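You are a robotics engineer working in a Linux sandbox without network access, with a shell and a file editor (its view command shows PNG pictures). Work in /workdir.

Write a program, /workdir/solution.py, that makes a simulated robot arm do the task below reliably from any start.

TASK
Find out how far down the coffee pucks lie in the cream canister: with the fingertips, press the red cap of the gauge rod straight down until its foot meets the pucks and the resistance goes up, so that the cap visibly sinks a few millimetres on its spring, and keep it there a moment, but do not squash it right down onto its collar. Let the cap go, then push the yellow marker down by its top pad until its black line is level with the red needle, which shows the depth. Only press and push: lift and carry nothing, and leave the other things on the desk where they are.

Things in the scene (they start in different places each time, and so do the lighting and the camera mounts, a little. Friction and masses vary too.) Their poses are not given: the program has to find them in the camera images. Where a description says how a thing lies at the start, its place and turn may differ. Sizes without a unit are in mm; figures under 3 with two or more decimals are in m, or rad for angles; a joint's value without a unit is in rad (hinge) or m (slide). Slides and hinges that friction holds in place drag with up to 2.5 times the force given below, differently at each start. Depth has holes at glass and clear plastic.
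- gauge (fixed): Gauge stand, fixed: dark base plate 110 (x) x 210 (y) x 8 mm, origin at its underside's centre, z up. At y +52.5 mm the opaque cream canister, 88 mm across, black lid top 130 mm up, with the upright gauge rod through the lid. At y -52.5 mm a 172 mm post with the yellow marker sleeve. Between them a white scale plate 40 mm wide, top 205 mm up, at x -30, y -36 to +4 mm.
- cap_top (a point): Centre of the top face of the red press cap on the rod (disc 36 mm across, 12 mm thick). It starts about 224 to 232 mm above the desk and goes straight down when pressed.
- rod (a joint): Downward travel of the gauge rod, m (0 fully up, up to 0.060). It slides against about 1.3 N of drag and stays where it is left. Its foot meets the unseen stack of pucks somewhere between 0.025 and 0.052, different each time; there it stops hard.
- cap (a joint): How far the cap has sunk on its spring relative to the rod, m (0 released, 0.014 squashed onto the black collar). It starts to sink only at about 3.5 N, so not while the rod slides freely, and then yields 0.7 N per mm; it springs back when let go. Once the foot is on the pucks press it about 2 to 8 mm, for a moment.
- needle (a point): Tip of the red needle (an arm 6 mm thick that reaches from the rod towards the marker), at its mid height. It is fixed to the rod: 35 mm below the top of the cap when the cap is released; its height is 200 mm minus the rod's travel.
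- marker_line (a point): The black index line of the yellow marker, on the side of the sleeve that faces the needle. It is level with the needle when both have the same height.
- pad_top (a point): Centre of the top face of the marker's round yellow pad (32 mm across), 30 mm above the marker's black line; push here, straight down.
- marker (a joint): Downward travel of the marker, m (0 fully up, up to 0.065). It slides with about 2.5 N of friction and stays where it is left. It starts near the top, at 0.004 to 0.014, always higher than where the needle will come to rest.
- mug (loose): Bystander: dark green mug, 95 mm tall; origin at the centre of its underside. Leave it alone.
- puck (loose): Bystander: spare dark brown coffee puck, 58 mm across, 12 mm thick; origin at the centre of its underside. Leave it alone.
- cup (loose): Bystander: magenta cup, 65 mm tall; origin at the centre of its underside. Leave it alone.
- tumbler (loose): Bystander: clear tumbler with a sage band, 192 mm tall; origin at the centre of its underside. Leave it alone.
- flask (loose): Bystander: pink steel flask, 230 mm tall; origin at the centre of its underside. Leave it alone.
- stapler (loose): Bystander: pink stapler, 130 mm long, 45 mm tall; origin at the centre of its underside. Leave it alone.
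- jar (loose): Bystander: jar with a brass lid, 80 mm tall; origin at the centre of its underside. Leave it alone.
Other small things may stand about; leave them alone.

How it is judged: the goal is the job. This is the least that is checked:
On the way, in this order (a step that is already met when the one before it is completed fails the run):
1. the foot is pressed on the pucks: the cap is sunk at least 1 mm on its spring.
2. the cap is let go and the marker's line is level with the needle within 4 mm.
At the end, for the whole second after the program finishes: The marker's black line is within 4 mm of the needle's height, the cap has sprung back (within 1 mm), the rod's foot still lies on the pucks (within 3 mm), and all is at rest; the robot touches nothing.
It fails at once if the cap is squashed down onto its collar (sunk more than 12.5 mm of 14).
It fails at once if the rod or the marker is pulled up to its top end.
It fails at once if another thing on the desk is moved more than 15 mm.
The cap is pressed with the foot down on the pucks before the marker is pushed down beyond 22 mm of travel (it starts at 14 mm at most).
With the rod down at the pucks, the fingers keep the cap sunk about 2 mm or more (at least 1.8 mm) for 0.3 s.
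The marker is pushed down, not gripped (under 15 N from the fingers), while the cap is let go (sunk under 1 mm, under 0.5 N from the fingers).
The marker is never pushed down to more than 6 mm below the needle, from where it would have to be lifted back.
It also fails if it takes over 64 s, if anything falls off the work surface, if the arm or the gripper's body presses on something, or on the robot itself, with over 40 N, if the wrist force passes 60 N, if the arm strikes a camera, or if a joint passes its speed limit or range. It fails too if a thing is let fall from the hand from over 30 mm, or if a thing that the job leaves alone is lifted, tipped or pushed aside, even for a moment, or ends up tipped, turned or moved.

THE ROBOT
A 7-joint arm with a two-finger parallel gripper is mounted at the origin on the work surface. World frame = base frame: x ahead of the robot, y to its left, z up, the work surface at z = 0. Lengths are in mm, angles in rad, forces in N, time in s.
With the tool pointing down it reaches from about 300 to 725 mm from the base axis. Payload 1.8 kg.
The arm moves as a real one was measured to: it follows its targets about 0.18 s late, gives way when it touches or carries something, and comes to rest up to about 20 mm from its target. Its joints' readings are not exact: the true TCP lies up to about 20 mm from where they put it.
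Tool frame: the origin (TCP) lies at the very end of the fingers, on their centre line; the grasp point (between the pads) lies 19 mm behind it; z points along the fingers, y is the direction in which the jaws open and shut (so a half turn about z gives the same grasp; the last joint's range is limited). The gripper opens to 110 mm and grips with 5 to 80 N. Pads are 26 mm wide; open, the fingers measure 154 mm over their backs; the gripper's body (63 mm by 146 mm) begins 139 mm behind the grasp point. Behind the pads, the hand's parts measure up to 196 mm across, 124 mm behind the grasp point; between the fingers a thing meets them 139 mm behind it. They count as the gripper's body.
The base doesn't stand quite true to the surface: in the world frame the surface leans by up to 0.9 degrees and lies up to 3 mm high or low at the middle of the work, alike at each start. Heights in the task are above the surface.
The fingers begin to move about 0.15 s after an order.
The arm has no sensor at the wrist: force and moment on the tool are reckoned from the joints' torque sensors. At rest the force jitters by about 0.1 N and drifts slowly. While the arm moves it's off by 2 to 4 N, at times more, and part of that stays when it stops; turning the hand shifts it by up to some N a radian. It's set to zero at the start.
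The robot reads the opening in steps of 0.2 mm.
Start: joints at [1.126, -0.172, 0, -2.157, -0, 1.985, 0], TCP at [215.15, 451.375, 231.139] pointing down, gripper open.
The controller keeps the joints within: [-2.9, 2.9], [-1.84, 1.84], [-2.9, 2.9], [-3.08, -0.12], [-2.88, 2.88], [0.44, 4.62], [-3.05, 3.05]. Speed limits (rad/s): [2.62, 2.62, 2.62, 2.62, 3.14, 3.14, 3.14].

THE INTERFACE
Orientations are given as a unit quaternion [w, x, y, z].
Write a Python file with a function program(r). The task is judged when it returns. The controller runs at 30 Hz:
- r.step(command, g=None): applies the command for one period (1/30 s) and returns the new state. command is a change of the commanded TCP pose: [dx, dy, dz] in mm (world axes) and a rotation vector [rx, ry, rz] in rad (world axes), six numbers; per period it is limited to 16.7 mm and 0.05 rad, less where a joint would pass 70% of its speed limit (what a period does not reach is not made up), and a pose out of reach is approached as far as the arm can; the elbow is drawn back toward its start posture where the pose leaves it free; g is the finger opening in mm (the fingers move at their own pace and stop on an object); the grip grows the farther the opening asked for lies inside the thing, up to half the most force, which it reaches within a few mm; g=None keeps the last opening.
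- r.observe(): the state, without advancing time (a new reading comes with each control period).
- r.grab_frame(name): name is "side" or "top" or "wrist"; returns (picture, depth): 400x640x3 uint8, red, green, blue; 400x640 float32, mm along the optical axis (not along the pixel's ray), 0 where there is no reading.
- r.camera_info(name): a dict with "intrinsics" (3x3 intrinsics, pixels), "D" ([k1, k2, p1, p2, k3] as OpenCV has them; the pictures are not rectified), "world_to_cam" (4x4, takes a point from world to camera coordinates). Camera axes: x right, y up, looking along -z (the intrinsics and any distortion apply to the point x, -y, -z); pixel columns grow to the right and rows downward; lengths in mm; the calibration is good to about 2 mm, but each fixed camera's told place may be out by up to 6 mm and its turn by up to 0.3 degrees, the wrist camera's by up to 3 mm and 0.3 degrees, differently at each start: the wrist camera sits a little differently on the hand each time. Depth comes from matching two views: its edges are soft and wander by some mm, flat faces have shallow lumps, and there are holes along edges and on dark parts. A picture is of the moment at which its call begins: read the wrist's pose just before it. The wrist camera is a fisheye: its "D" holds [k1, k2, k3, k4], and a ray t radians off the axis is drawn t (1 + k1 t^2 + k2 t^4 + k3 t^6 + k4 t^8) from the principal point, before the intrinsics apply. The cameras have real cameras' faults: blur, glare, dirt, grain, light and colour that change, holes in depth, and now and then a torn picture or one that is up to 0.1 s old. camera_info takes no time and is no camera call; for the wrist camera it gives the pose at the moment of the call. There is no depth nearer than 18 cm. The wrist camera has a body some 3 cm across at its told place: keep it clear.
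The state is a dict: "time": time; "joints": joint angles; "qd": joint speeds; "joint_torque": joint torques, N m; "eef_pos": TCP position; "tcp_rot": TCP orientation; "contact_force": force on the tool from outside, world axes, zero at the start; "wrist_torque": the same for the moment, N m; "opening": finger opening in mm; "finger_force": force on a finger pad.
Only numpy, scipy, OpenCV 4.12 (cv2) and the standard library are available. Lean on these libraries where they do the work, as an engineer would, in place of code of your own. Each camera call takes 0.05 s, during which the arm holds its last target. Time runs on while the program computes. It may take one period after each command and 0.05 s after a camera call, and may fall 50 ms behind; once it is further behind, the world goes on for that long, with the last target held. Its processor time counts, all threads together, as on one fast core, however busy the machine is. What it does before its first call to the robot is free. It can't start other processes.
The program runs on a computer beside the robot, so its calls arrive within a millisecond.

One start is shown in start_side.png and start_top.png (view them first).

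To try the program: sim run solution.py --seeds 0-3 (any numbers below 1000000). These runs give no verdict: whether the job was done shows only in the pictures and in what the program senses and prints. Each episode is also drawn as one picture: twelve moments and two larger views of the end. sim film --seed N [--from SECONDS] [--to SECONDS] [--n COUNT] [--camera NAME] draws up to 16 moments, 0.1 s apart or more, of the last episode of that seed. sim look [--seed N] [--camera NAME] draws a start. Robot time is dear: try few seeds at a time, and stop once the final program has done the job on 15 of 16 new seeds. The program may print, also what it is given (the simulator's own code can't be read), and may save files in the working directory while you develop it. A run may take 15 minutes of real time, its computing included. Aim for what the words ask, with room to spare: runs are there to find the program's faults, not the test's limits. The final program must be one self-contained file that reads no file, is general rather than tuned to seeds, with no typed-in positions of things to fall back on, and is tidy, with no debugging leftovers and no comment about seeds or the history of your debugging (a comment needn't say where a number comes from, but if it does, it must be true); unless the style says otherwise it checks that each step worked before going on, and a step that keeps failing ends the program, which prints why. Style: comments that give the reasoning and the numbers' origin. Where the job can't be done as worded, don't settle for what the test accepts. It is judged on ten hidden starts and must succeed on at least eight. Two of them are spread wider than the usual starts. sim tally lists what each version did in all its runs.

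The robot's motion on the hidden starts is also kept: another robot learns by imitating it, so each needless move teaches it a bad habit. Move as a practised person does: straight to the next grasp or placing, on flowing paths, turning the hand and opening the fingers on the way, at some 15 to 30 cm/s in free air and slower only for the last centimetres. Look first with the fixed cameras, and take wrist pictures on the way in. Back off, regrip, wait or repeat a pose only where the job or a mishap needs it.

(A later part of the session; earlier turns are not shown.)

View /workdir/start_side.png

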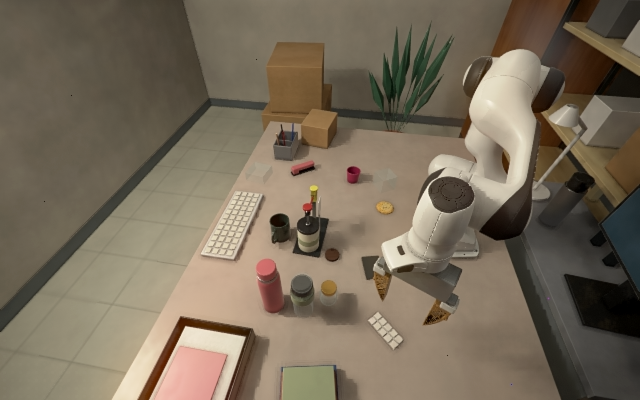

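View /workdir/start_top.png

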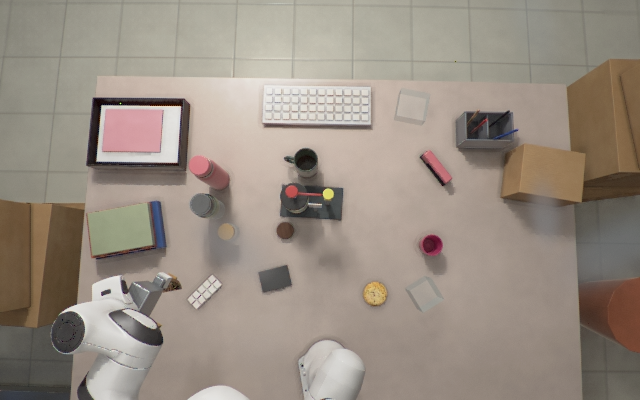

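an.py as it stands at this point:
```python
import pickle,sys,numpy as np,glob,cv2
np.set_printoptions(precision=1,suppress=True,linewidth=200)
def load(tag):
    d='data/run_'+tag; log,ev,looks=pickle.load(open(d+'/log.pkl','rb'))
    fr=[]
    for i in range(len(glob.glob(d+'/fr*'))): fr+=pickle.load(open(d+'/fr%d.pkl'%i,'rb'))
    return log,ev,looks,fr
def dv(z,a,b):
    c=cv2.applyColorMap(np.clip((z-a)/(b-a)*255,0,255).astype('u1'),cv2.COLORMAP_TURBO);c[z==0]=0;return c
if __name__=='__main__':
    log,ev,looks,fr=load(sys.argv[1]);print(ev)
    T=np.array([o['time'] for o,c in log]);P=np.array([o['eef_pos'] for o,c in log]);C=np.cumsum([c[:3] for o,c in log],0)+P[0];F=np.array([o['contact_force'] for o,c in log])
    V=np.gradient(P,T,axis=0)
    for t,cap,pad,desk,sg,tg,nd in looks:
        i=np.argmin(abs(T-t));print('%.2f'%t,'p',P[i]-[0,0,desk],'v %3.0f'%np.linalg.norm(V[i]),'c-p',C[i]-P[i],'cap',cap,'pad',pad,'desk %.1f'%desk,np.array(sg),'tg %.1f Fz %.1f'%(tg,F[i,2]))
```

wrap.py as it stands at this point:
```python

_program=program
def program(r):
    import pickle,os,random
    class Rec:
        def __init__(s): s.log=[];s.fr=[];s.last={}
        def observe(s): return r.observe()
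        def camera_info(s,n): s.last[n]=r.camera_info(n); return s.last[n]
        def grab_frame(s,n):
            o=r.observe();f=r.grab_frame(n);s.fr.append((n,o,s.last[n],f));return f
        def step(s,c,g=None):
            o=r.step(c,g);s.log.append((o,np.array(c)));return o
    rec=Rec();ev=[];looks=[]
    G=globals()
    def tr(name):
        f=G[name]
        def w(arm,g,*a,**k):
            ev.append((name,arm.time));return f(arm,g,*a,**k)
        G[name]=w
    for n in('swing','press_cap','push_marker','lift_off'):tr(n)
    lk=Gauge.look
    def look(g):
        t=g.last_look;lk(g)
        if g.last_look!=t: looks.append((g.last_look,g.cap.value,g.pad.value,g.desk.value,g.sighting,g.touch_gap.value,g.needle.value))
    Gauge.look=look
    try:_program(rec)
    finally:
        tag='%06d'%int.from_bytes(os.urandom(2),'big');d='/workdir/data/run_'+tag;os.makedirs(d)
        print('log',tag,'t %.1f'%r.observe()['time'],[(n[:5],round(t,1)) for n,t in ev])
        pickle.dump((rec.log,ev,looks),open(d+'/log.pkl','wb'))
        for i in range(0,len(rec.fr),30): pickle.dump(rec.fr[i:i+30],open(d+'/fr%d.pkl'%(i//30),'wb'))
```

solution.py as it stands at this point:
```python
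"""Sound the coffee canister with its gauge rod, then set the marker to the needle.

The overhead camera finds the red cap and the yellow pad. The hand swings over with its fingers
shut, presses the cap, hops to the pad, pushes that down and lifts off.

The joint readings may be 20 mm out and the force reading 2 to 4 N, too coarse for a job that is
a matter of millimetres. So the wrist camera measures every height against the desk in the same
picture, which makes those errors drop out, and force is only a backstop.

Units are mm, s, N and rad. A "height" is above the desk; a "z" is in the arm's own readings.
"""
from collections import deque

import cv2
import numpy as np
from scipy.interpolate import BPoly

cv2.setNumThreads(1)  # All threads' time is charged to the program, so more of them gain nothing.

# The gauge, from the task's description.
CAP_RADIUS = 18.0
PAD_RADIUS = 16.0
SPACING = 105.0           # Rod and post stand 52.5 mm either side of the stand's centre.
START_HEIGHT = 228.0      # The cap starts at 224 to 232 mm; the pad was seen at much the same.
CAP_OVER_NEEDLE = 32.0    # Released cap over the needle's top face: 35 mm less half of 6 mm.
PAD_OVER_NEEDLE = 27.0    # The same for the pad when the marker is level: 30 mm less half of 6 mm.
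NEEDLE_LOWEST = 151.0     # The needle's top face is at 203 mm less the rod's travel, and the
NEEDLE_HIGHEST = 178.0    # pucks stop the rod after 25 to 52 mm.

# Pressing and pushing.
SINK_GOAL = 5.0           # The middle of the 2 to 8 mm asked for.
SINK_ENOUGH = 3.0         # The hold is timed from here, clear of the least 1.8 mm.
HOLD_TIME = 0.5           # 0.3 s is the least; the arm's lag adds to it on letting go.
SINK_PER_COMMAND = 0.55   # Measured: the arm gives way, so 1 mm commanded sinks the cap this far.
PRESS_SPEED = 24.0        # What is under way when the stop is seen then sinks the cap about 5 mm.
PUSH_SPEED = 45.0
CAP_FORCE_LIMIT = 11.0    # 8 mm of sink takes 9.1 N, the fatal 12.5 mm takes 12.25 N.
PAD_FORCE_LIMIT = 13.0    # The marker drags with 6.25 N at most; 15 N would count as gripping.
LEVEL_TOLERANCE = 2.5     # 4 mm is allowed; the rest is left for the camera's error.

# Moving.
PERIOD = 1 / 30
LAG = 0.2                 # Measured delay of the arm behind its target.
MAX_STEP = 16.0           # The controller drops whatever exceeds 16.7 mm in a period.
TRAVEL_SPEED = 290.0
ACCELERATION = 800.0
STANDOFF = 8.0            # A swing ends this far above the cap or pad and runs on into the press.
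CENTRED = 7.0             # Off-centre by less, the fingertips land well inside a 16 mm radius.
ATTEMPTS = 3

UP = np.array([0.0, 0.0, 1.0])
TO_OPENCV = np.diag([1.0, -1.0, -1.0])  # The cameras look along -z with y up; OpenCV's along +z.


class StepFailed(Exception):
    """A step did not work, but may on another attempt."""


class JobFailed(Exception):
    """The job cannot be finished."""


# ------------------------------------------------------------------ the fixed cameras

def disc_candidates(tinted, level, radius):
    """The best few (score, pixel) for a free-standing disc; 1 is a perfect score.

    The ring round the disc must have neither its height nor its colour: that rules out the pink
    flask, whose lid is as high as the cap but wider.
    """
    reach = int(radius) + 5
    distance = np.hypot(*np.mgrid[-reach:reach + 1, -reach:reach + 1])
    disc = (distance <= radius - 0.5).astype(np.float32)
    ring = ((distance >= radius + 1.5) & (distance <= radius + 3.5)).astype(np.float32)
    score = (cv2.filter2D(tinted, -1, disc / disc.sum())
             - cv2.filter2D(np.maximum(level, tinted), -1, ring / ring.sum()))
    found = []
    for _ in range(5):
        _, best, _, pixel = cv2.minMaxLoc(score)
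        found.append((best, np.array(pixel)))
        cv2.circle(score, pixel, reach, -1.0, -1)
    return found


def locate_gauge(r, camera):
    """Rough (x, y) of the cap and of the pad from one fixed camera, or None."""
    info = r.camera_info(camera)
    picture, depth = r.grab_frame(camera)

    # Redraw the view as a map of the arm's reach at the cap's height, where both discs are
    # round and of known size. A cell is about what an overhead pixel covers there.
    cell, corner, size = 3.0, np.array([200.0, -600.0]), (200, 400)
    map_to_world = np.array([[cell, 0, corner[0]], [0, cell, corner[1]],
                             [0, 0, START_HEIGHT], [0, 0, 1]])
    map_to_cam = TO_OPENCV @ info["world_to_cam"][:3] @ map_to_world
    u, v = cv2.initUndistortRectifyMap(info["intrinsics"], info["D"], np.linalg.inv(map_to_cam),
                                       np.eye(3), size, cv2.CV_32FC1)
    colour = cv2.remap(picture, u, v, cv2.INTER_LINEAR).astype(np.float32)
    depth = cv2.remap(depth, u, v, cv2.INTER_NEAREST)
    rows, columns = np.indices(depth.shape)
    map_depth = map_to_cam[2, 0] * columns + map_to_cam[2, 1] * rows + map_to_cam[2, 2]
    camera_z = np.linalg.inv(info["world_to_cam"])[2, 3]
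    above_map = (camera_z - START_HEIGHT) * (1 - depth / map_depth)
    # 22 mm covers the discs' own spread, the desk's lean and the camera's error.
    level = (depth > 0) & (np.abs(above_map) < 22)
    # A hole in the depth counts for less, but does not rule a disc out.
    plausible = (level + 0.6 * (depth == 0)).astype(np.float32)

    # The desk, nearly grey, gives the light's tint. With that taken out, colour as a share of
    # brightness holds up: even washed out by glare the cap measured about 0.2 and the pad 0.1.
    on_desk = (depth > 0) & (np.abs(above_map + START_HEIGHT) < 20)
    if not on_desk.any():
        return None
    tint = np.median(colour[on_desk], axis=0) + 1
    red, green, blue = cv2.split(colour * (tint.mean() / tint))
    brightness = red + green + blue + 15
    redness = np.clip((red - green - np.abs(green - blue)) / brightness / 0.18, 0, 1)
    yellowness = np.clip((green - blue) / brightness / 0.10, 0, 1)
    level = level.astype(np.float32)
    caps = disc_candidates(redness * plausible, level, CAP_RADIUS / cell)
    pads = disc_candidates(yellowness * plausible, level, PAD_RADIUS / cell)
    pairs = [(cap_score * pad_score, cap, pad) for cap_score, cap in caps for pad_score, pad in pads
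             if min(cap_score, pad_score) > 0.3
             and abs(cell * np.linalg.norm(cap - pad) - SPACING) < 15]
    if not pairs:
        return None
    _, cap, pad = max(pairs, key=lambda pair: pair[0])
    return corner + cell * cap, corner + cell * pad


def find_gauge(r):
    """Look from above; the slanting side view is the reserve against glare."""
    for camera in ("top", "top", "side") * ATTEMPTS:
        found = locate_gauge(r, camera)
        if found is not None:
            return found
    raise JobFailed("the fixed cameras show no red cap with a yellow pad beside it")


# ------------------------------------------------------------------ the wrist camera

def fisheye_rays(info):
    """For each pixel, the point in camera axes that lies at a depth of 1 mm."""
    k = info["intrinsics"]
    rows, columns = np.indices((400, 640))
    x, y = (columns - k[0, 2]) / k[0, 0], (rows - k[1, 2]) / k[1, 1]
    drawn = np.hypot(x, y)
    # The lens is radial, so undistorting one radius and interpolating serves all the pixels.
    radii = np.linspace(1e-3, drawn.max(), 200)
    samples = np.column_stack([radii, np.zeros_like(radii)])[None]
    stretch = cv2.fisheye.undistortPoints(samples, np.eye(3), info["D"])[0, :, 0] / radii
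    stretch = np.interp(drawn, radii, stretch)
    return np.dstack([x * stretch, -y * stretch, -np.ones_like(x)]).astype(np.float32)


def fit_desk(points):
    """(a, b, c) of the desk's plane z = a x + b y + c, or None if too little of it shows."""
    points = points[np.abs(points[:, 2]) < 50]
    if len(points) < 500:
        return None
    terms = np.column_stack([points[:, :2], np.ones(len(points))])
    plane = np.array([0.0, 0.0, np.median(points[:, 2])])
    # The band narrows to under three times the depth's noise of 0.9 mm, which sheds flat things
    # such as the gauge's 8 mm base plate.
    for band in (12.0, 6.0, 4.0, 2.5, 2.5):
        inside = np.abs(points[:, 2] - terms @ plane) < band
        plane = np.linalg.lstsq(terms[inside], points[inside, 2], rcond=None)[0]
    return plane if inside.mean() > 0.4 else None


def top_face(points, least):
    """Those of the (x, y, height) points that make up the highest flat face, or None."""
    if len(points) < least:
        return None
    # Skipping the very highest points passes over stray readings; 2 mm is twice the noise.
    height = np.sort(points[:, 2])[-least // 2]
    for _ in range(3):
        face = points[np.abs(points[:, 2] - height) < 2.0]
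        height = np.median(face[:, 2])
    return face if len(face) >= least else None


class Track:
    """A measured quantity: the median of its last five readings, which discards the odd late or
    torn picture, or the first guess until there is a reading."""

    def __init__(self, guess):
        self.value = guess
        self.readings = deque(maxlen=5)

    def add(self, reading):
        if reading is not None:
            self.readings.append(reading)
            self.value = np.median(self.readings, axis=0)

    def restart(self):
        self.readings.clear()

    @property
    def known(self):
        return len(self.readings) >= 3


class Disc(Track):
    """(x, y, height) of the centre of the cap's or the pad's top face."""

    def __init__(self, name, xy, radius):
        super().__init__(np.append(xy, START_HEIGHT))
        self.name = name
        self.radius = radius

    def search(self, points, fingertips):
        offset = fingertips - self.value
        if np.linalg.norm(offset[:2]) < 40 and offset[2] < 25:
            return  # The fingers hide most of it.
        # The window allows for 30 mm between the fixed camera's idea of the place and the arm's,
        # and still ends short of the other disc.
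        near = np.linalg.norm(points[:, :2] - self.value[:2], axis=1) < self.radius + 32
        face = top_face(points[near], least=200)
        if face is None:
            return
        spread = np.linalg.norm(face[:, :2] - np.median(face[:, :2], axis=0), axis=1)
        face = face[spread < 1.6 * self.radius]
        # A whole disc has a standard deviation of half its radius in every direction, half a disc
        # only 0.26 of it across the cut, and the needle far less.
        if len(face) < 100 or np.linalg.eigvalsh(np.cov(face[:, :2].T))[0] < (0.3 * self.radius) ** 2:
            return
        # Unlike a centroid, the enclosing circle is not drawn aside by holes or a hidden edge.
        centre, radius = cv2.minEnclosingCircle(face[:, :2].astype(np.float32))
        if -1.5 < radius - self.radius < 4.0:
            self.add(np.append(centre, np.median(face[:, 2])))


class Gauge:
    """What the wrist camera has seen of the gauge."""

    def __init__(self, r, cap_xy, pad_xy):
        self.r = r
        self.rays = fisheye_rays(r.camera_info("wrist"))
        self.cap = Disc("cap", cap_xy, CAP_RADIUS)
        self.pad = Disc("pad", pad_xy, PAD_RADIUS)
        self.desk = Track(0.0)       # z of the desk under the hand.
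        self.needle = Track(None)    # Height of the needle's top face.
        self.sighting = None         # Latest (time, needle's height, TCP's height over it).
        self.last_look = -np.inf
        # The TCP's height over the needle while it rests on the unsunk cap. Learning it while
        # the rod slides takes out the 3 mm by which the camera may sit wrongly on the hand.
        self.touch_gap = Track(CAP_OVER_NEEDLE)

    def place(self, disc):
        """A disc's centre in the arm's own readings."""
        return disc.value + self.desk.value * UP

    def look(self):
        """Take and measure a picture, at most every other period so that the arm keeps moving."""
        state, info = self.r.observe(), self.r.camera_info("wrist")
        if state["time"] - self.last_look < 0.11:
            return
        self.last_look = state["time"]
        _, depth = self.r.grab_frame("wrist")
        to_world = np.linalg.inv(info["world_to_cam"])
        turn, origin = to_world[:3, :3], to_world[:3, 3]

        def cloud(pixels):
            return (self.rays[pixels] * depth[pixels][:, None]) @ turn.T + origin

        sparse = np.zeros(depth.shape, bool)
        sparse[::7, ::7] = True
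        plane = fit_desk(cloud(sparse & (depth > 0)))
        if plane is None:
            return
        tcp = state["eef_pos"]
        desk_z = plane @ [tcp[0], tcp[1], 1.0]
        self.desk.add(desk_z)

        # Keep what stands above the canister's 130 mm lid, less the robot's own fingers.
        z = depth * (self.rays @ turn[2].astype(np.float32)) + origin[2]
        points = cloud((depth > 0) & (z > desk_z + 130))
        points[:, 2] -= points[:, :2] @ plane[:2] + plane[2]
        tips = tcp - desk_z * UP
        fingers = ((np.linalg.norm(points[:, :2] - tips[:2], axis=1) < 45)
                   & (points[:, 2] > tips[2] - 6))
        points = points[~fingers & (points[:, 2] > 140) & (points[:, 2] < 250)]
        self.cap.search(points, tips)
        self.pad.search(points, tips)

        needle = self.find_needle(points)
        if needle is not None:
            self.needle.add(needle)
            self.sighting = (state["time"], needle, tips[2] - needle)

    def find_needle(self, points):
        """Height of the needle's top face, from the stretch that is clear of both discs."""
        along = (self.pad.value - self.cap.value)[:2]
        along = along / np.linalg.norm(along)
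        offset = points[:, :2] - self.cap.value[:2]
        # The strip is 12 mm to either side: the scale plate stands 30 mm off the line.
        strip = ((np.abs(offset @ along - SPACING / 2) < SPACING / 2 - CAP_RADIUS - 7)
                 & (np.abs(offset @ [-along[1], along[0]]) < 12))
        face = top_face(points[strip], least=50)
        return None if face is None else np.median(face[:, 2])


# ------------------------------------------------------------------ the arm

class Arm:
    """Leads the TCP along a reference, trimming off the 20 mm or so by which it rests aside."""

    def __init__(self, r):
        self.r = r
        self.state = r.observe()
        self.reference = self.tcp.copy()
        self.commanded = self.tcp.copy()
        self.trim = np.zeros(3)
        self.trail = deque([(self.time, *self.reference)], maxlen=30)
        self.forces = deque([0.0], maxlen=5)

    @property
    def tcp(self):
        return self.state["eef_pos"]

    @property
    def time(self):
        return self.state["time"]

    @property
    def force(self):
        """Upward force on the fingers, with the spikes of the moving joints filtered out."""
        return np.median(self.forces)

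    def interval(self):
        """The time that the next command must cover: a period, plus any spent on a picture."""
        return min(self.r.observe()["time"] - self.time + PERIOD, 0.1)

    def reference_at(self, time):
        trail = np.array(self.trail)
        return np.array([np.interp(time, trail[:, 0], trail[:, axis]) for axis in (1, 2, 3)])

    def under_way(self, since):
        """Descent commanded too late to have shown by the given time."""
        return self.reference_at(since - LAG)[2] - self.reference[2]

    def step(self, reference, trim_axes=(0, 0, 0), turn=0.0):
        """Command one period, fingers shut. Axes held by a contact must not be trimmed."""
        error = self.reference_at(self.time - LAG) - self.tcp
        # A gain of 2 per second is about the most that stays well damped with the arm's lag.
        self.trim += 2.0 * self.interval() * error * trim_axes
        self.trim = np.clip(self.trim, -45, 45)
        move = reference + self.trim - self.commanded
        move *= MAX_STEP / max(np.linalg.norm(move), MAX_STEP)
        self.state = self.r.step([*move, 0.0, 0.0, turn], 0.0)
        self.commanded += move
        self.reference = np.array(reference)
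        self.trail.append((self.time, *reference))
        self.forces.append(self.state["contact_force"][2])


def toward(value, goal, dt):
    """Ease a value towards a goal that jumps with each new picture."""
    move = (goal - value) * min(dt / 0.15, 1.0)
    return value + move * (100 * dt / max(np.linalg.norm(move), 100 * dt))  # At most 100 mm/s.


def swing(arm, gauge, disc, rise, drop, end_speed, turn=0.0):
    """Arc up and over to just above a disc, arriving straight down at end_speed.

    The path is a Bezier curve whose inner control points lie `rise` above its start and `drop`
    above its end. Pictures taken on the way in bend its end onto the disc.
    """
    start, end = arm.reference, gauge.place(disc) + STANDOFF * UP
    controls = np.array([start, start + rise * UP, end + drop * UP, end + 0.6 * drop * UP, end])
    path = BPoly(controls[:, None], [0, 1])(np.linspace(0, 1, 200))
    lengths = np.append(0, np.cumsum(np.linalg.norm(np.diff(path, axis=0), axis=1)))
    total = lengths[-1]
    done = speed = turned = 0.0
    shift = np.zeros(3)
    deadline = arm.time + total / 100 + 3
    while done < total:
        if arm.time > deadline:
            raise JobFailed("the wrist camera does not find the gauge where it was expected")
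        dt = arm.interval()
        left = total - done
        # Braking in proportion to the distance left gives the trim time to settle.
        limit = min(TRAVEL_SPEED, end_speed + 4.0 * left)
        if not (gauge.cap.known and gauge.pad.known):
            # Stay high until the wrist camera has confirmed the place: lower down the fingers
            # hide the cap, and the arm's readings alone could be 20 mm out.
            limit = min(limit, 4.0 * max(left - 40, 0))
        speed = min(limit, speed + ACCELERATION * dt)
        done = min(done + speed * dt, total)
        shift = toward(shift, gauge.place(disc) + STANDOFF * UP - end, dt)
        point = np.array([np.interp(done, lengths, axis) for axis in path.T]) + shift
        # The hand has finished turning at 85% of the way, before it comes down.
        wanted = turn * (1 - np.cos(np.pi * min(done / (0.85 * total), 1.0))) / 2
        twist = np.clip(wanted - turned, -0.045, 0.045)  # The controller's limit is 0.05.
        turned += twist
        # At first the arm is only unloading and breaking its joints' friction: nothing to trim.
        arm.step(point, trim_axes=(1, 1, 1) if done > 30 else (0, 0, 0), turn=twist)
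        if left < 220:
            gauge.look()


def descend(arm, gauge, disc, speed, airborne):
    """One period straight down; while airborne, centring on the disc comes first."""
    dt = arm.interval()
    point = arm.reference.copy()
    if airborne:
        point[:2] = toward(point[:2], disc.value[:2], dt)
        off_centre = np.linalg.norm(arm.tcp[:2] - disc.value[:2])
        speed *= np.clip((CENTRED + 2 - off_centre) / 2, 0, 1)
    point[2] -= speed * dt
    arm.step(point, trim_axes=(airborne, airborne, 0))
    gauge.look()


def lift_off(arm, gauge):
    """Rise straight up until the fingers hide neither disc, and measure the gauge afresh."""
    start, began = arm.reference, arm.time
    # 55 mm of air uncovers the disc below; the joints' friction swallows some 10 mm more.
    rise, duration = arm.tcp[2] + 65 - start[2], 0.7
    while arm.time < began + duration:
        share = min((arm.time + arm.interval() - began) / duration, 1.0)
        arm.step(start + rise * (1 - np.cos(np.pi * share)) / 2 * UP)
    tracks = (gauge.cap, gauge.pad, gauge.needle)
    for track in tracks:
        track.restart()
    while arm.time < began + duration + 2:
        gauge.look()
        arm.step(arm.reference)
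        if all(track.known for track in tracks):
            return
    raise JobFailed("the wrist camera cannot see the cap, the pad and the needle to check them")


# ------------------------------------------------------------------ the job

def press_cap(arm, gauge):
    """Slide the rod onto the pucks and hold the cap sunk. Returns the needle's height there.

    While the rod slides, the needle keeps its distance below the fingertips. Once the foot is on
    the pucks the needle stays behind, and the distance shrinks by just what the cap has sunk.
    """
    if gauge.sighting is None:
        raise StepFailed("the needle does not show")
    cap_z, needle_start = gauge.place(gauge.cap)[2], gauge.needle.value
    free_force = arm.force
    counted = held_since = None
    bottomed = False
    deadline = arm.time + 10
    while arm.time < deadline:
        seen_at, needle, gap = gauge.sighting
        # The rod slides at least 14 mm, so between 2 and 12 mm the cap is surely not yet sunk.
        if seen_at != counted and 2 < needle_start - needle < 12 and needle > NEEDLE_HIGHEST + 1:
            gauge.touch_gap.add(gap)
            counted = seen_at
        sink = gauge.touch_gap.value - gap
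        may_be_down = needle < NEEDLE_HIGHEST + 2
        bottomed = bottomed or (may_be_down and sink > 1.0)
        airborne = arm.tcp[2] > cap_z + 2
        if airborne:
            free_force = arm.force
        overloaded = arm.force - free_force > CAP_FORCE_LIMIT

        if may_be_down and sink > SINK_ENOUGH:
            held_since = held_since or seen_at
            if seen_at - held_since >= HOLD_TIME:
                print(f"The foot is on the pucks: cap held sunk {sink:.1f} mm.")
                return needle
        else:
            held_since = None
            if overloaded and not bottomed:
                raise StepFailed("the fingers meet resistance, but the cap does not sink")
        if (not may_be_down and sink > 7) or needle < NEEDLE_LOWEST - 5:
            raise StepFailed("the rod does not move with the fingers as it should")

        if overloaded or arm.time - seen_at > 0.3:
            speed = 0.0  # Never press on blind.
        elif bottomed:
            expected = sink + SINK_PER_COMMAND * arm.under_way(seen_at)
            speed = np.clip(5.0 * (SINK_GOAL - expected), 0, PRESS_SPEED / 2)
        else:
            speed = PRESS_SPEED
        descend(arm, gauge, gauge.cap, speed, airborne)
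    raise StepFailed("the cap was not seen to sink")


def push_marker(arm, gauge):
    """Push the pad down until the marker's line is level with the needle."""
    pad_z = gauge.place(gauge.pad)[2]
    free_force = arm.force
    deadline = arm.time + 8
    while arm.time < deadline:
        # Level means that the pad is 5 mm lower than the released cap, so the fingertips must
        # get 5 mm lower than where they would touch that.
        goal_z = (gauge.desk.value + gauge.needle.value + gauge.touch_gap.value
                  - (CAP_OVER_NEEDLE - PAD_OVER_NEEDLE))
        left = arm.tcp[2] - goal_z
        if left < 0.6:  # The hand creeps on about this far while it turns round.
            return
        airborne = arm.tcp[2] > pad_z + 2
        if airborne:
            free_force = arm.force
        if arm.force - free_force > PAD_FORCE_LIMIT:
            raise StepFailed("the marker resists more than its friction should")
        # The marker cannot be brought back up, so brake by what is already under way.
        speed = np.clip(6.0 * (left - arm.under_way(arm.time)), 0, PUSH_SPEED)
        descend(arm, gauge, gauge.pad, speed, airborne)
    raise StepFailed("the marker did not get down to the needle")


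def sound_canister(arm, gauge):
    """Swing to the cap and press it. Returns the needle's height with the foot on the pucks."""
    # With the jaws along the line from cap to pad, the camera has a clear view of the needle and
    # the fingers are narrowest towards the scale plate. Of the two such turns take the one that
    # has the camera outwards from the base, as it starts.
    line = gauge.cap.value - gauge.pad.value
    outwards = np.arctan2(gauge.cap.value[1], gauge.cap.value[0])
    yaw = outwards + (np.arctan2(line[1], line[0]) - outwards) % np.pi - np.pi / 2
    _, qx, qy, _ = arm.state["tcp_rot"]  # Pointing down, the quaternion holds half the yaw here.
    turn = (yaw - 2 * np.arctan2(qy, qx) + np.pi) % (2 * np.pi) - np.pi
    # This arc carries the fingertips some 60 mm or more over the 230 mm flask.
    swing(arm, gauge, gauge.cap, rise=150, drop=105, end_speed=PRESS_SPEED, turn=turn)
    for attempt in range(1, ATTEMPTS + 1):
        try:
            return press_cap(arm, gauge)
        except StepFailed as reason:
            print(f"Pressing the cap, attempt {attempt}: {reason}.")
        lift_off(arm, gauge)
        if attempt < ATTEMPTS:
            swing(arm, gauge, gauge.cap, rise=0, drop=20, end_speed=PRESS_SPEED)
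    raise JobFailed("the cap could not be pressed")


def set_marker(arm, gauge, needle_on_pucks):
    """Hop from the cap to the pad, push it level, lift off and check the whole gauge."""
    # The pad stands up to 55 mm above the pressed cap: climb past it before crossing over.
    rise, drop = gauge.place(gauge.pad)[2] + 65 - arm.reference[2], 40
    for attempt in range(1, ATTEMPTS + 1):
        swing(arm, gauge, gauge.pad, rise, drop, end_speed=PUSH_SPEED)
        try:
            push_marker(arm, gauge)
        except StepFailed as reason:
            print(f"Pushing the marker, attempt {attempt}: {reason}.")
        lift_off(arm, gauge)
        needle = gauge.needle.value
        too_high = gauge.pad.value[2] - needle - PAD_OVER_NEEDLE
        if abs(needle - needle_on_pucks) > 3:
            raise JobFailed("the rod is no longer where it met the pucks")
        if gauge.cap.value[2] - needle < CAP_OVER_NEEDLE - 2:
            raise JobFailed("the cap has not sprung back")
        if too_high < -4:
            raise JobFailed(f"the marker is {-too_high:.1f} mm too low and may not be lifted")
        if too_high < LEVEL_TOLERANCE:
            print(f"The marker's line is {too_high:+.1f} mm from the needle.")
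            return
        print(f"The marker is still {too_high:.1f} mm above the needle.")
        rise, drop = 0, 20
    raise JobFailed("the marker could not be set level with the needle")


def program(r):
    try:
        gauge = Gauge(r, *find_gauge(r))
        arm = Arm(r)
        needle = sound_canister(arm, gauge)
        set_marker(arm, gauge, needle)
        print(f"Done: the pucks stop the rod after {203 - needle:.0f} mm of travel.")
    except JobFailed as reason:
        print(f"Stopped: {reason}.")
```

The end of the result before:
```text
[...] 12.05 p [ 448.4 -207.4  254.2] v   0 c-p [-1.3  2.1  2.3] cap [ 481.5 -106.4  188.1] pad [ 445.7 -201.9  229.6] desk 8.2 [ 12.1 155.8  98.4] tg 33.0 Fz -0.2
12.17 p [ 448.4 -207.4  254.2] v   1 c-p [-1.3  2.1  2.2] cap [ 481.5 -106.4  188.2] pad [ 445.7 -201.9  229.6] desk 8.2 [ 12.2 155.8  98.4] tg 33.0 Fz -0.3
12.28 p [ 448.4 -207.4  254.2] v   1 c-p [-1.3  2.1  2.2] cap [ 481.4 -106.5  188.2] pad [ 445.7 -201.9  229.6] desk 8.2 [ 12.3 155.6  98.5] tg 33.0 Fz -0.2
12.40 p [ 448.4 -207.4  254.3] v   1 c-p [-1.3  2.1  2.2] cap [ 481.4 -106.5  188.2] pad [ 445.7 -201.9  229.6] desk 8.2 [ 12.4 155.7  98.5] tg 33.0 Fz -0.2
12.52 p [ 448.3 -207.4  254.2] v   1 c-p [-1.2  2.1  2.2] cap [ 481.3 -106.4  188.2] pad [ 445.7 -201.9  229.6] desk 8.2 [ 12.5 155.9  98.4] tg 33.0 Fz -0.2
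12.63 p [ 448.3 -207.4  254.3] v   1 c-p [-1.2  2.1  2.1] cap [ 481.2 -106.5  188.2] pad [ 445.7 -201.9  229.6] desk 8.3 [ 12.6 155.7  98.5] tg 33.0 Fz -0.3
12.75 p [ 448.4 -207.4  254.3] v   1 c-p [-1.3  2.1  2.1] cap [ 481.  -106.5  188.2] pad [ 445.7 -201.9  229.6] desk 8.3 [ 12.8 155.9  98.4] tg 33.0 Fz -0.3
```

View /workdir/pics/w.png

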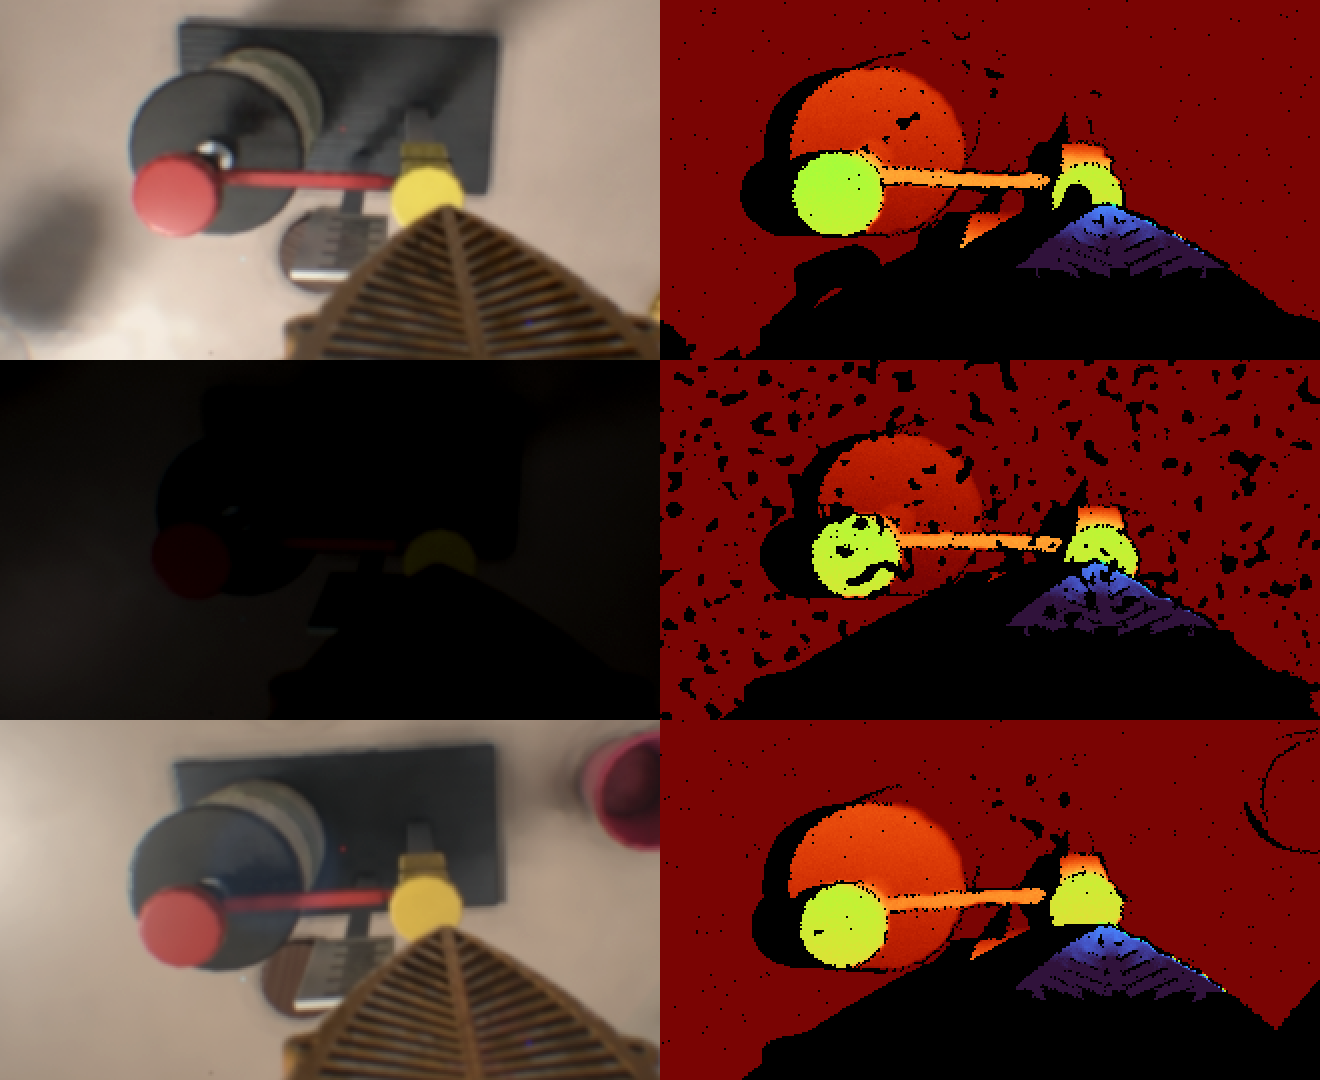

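```bash
cd /workdir; cat > fit.py <<'E'
from an import *
from scipy import signal,optimize
runs=[]
c0=np.array([215.15,451.375,231.139])
for t in ('050915','015823','037016'):
    log=load(t)[0];T=np.array([o['time'] for o,c in log]);P=np.array([o['eef_pos'] for o,c in log]);C=np.cumsum([c[:3] for o,c in log],0)+c0;runs.append((T,P,C))
for n in (75,83):
    log=pickle.load(open(f'data/e{n}.pkl','rb'))[0];runs.append(tuple(np.array([o[k] for o in log]) for k in('time','eef_pos','cmd')))
def sim(T,C,d,w,z):
    t=np.arange(0,T[-1],.005);i=np.searchsorted(T-1/30,t-d,'right');U=np.vstack([c0,C])[i]
    b,a=signal.bilinear([w*w],[1,2*z*w,w*w],200);Y=signal.lfilter(b,a,U-c0,axis=0)+c0
    return np.array([np.interp(T,t,y) for y in Y.T]).T
from scipy.ndimage import gaussian_filter1d as gf
def res(x):
    o=[]
    for T,P,C in runs:
        e=(P-sim(T,C,*x))[:,:2];o.append((e-gf(e,20,axis=0)).ravel())
    return np.concatenate(o)
r=optimize.minimize(lambda x:res(x).std(),[.08,12,.8],method='Nelder-Mead');print(np.round(r.x,3).tolist(),r.fun,r.x[0]+2*r.x[2]/r.x[1])
img=np.full((1500,1500,3),255,'u1')
for k,(T,P,C) in enumerate(runs):
    e=P-sim(T,C,*r.x);V=np.gradient(P,T,axis=0);y0=150+300*k
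    for g in range(-30,31,10):cv2.line(img,(0,y0-4*g),(1500,y0-4*g),(200,200,200) if g else (0,0,0))
    for a,col in enumerate([(0,0,255),(0,160,0),(255,0,0)]):
        cv2.polylines(img,[np.c_[T*140,y0-4*e[:,a]].astype('i4')],0,col,2)
        cv2.polylines(img,[np.c_[T*140,y0-.4*V[:,a]].astype('i4')],0,tuple(int(170+c/3) for c in col),1)
cv2.imwrite('pics/w.png',img)
E
python3 fit.py
```

View /workdir/pics/w.png

```text
[0.082, 12.301, 0.762] 2.130389529132534 0.20602806371732224
```

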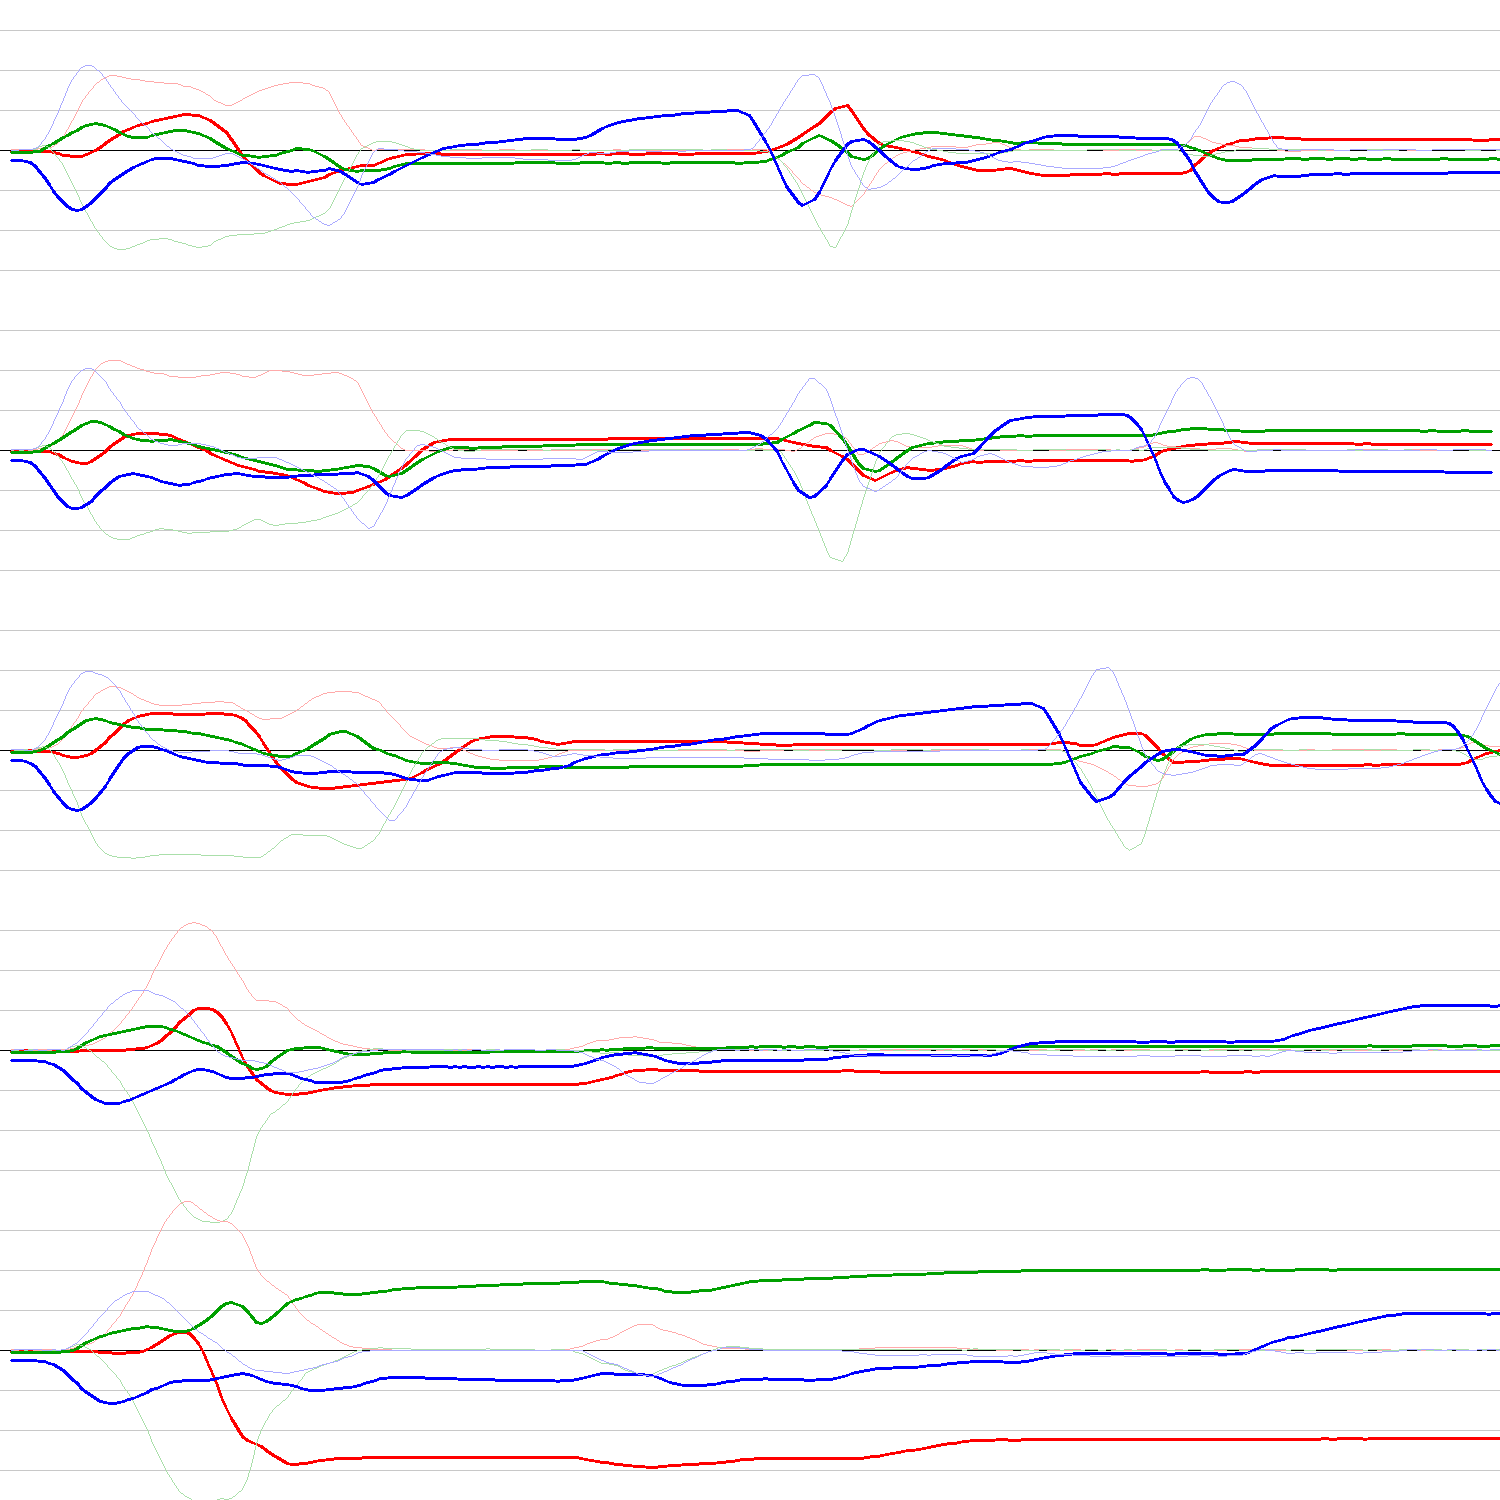

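```bash
cd /workdir; python3 - <<'E'
s=open('solution.py').read()
def rep(a,b,n=1):
    global s
    assert s.count(a)==n,(a,s.count(a))
    s=s.replace(a,b)
i=s.index('class Disc(Track)');j=s.index('class Gauge:')
s=s[:i]+'''class Disc:
    """The round top face of the cap or the pad."""

    def __init__(self, xy, radius):
        self.radius = radius
        self.xy = Track(np.array(xy, float))
        self.height = Track(START_HEIGHT)

    def search(self, points, lowest, highest):
        """Measure the disc in a picture's points, if it shows between the two heights."""
        # The window allows for 30 mm between the fixed camera's idea of the place and the arm's,
        # and still ends short of the other disc.
        near = np.linalg.norm(points[:, :2] - self.xy.value, axis=1) < self.radius + 32
        face = top_face(points[near], least=150)
        if face is None or not lowest < np.median(face[:, 2]) < highest:
            return
        spread = np.linalg.norm(face[:, :2] - np.median(face[:, :2], axis=0), axis=1)
        face = face[spread < 1.6 * self.radius]
        if len(face) < 100:
            return
        # Unlike a centroid, the enclosing circle is not drawn aside by holes or a hidden edge,
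        # so long as more than half the disc shows: its points' standard deviation is then over
        # 0.26 of the radius in every direction.
        centre, radius = cv2.minEnclosingCircle(face[:, :2].astype(np.float32))
        narrowest = np.sqrt(np.linalg.eigvalsh(np.cov(face[:, :2].T))[0])
        is_round = -1.5 < radius - self.radius < 4.0 and narrowest > 0.3 * self.radius
        if is_round:
            self.xy.add(centre)
        if is_round or self.xy.known:  # Once the place is sure, any part of it gives the height.
            self.height.add(np.median(face[:, 2]))


'''+s[j:]
rep('''        if reading is not None:
            self.readings.append(reading)
            self.value = np.median(self.readings, axis=0)
''','''        self.readings.append(reading)
        self.value = np.median(self.readings, axis=0)
''')
rep('Disc("cap", ','Disc(');rep('Disc("pad", ','Disc(')
rep("return disc.value + self.desk.value * UP","return np.append(disc.xy.value, disc.height.value + self.desk.value)")
rep('''        self.cap.search(points, tips)
        self.pad.search(points, tips)

''','''
        # Either disc stands 27 mm or more over the needle, so what is lower is some other part.
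        # With the fingertips under 20 mm above it, a disc is hidden or too near for the camera.
        lowest = self.needle.value + 15 if self.needle.known else 0.0
        for disc in (self.cap, self.pad):
            disc.search(points, lowest, tips[2] - 20)
''')
rep('''        along = (self.pad.value - self.cap.value)[:2]
''','''        if not (self.cap.xy.readings and self.pad.xy.readings):
            return None
        along = self.pad.xy.value - self.cap.xy.value
''')
rep("points[:, :2] - self.cap.value[:2]","points[:, :2] - self.cap.xy.value")
rep("gauge.cap.known and gauge.pad.known","gauge.cap.xy.known and gauge.pad.xy.known")
rep("disc.value[:2]","disc.xy.value",2)
rep('''        # At first the arm is only unloading and breaking its joints' friction: nothing to trim.
        arm.step(point, trim_axes=(1, 1, 1) if done > 30 else (0, 0, 0), turn=twist)
''','''        # At speed the arm trails by a further 10 mm or so that it makes up by itself on braking;
        # trimming that off would carry it past the disc.
        arm.step(point, trim_axes=np.full(3, left < 30), turn=twist)
''')
rep("end_speed + 4.0 * left","end_speed + 3.5 * left")
rep('''        # Braking in proportion to the distance left gives the trim time to settle.
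''','''        # Braking in proportion to the distance left lets the arm catch up before it arrives.
''')
rep("STANDOFF = 8.0 ","STANDOFF = 10.0")
i=s.index('def lift_off');j=s.index('# ------------------------------------------------------------------ the job')
s=s[:i]+'''def lift_off(arm, gauge):
    """Rise straight up and come to rest, measuring the gauge afresh on the way."""
    tracks = (gauge.cap.height, gauge.pad.height, gauge.needle)
    for track in tracks:
        track.restart()
    start, began = arm.reference, arm.time
    # 70 mm of air uncovers over half of the disc below, seen past the fingers.
    rise, duration = arm.tcp[2] + 70 - start[2], 0.7
    while arm.time < began + duration + 2:
        share = min((arm.time + arm.interval() - began) / duration, 1.0)
        arm.step(start + rise * (1 - np.cos(np.pi * share)) / 2 * UP)
        gauge.look()
        if arm.time > began + duration + 1.5 * LAG and all(track.known for track in tracks):
            return
    raise JobFailed("the wrist camera cannot see the cap, the pad and the needle to check them")


'''+s[j:]
rep("line = gauge.cap.value - gauge.pad.value","line = gauge.cap.xy.value - gauge.pad.xy.value")
rep("np.arctan2(gauge.cap.value[1], gauge.cap.value[0])","np.arctan2(*gauge.cap.xy.value[::-1])")
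rep("gauge.pad.value[2]","gauge.pad.height.value");rep("gauge.cap.value[2]","gauge.cap.height.value")
rep("SINK_PER_COMMAND = 0.55   # Measured: the arm gives way, so 1 mm commanded sinks the cap this far.","SINK_PER_COMMAND = 0.35   # Measured: the arm gives way, so 1 mm commanded sinks the cap this far.")
rep("PRESS_SPEED = 24.0        # What is under way when the stop is seen then sinks the cap about 5 mm.","PRESS_SPEED = 30.0        # Seeing the stop even 0.3 s late then costs only 3 to 4 mm of sink.")
rep("np.clip(5.0 * (SINK_GOAL - expected), 0, PRESS_SPEED / 2)","np.clip(8.0 * (SINK_GOAL - expected), 0, PRESS_SPEED)")
rep('"""Leads the TCP along a reference, trimming off the 20 mm or so by which it rests aside."""','"""Leads the TCP along a reference, trimming off the distance by which it rests aside."""')
rep("np.clip(self.trim, -45, 45)","np.clip(self.trim, -25, 25)  # The arm rests at most about 20 mm aside.")
open('solution.py','w').write(s)
E
sed -i 's/g.cap.value,g.pad.value/np.append(g.cap.xy.value,g.cap.height.value),np.append(g.pad.xy.value,g.pad.height.value)/' wrap.py
cat > t4.py <<'E'
from an import *;import solution as S
class W:
    def observe(s):return s.f[1]
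    def camera_info(s,n):return s.f[2]
    def grab_frame(s,n):return s.f[3]
for t in ('050915','015823','037016'):
    log,ev,looks,fr=load(t);r=W();r.f=fr[0];a=S.locate_gauge(r,'top');r.f=fr[1];g=S.Gauge(r,*a);o=[]
    print('bright',[int(f[3][0].mean()) for f in fr[::5]])
    for f in fr[1:]:
        r.f=f;g.look();o.append((g.cap.height.value,g.pad.height.value,g.needle.value or 0))
    print(np.array(o)[::4].T, o[-1][1]-o[-1][2]-27)
E
python3 t4.py; cat solution.py wrap.py > dev.py; sim run dev.py --seeds 2-5
```

```text
bright [99, 109, 124, 124, 125, 116, 126, 126, 119, 118, 119, 122, 120, 119, 126, 113]
[[227.4 227.4 227.4 227.4 227.4 227.4 227.4 227.4 227.4 227.4 200.2 200.3 200.2 200.2 200.2 200.2 200.2 200.2 200.2]
 [228.  231.8 231.9 231.9 231.9 231.9 231.9 231.9 231.9 231.9 231.9 231.9 231.9 231.9 231.9 231.8 194.4 194.5 194.4]
 [  0.  195.  195.  192.7 189.7 181.4 170.9 167.8 167.9 167.9 167.9 167.8 167.9 167.9 167.9 167.9 167.9 167.9 167.9]] -0.5035265975299694
bright [117, 2, 2, 2, 3, 3, 2, 3, 2, 2, 3, 2, 2, 2, 2]
[[226.6 226.6 226.5 226.5 226.5 226.5 226.5 226.5 226.5 226.5 205.  205.  205.  205.  205.  205.  205.  205. ]
 [228.  225.2 225.2 225.2 225.2 225.2 225.2 225.2 225.2 225.2 225.3 225.3 225.3 225.3 200.3 200.2 200.2 200.2]
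 [  0.  194.4 194.3 194.4 192.6 182.9 172.9 172.9 172.9 172.9 172.9 172.9 172.8 172.9 172.9 172.8 172.9 172.8]] 0.3907636003389712
bright [87, 91, 110, 100, 110, 113, 112, 111, 112, 114, 112, 112, 114, 117, 119, 112, 111, 115]
[[228.6 228.6 228.6 228.6 228.6 228.6 228.6 228.6 228.6 228.6 228.6 228.6 228.6 228.4 188.1 188.1 188.2 188.2 188.2 188.2 188.1 188.2 188.2]
 [228.  229.5 229.5 229.5 229.5 229.5 229.5 229.5 229.5 229.5 229.5 229.5 229.5 229.5 229.6 229.6 229.6 229.6 229.6 183.  183.  183.  183. ]
 [  0.  196.4 196.3 196.2 196.3 196.3 189.5 180.3 171.3 160.3 155.8 155.8 155.9 155.8 155.8 155.9 155.8 155.8 155.9 155.8 155.8 155.8 155.7]] 0.22570531374188363
seed 2: ran (11.32 s, 0.12 s of it while the program computed)
  peaks (forces smoothed over 0.04 s; joint_speed as a share of its limit): {'wrist_N': 6.47, 'joint_speed': 0.2}
  printed:
    The foot is on the pucks: cap held sunk 4.7 mm.
    The marker's line is +0.1 mm from the needle.
    Done: the pucks stop the rod after 47 mm of travel.
    log 031095 t 9.9 [('swing', 0.1), ('press', 3.0), ('swing', 6.0), ('push_', 7.0), ('lift_', 8.8)]
seed 3: ran (10.86 s, 0.09 s of it while the program computed)
  peaks (forces smoothed over 0.04 s; joint_speed as a share of its limit): {'wrist_N': 7.3, 'joint_speed': 0.22}
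  printed:
    The foot is on the pucks: cap held sunk 5.4 mm.
    The marker's line is -0.1 mm from the needle.
    Done: the pucks stop the rod after 39 mm of travel.
    log 047778 t 9.5 [('swing', 0.1), ('press', 3.0), ('swing', 5.9), ('push_', 6.9), ('lift_', 8.4)]
seed 4: ran (10.26 s, 0.09 s of it while the program computed)
  peaks (forces smoothed over 0.04 s; joint_speed as a share of its limit): {'wrist_N': 7.02, 'joint_speed': 0.22}
  printed:
    The foot is on the pucks: cap held sunk 4.9 mm.
    The marker's line is +0.9 mm from the needle.
    Done: the pucks stop the rod after 31 mm of travel.
    log 014507 t 8.9 [('swing', 0.1), ('press', 2.9), ('swing', 5.2), ('push_', 6.2), ('lift_', 7.8)]
seed 5: ran (9.85 s, 0.07 s of it while the program computed)
  peaks (forces smoothed over 0.04 s; joint_speed as a share of its limit): {'wrist_N': 6.52, 'joint_speed': 0.25}
  printed:
    The foot is on the pucks: cap held sunk 5.0 mm.
    The marker's line is +0.1 mm from the needle.
    Done: the pucks stop the rod after 41 mm of travel.
    log 015169 t 8.5 [('swing', 0.1), ('press', 2.1), ('swing', 4.8), ('push_', 5.8), ('lift_', 7.4)]
seed 2 drawn, picture: /workdir/pics/film_21_2.png
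seed 3 drawn, picture: /workdir/pics/film_21_3.png
seed 4 drawn, picture: /workdir/pics/film_21_4.png
seed 5 drawn, picture: /workdir/pics/film_21_5.png
4 run
```

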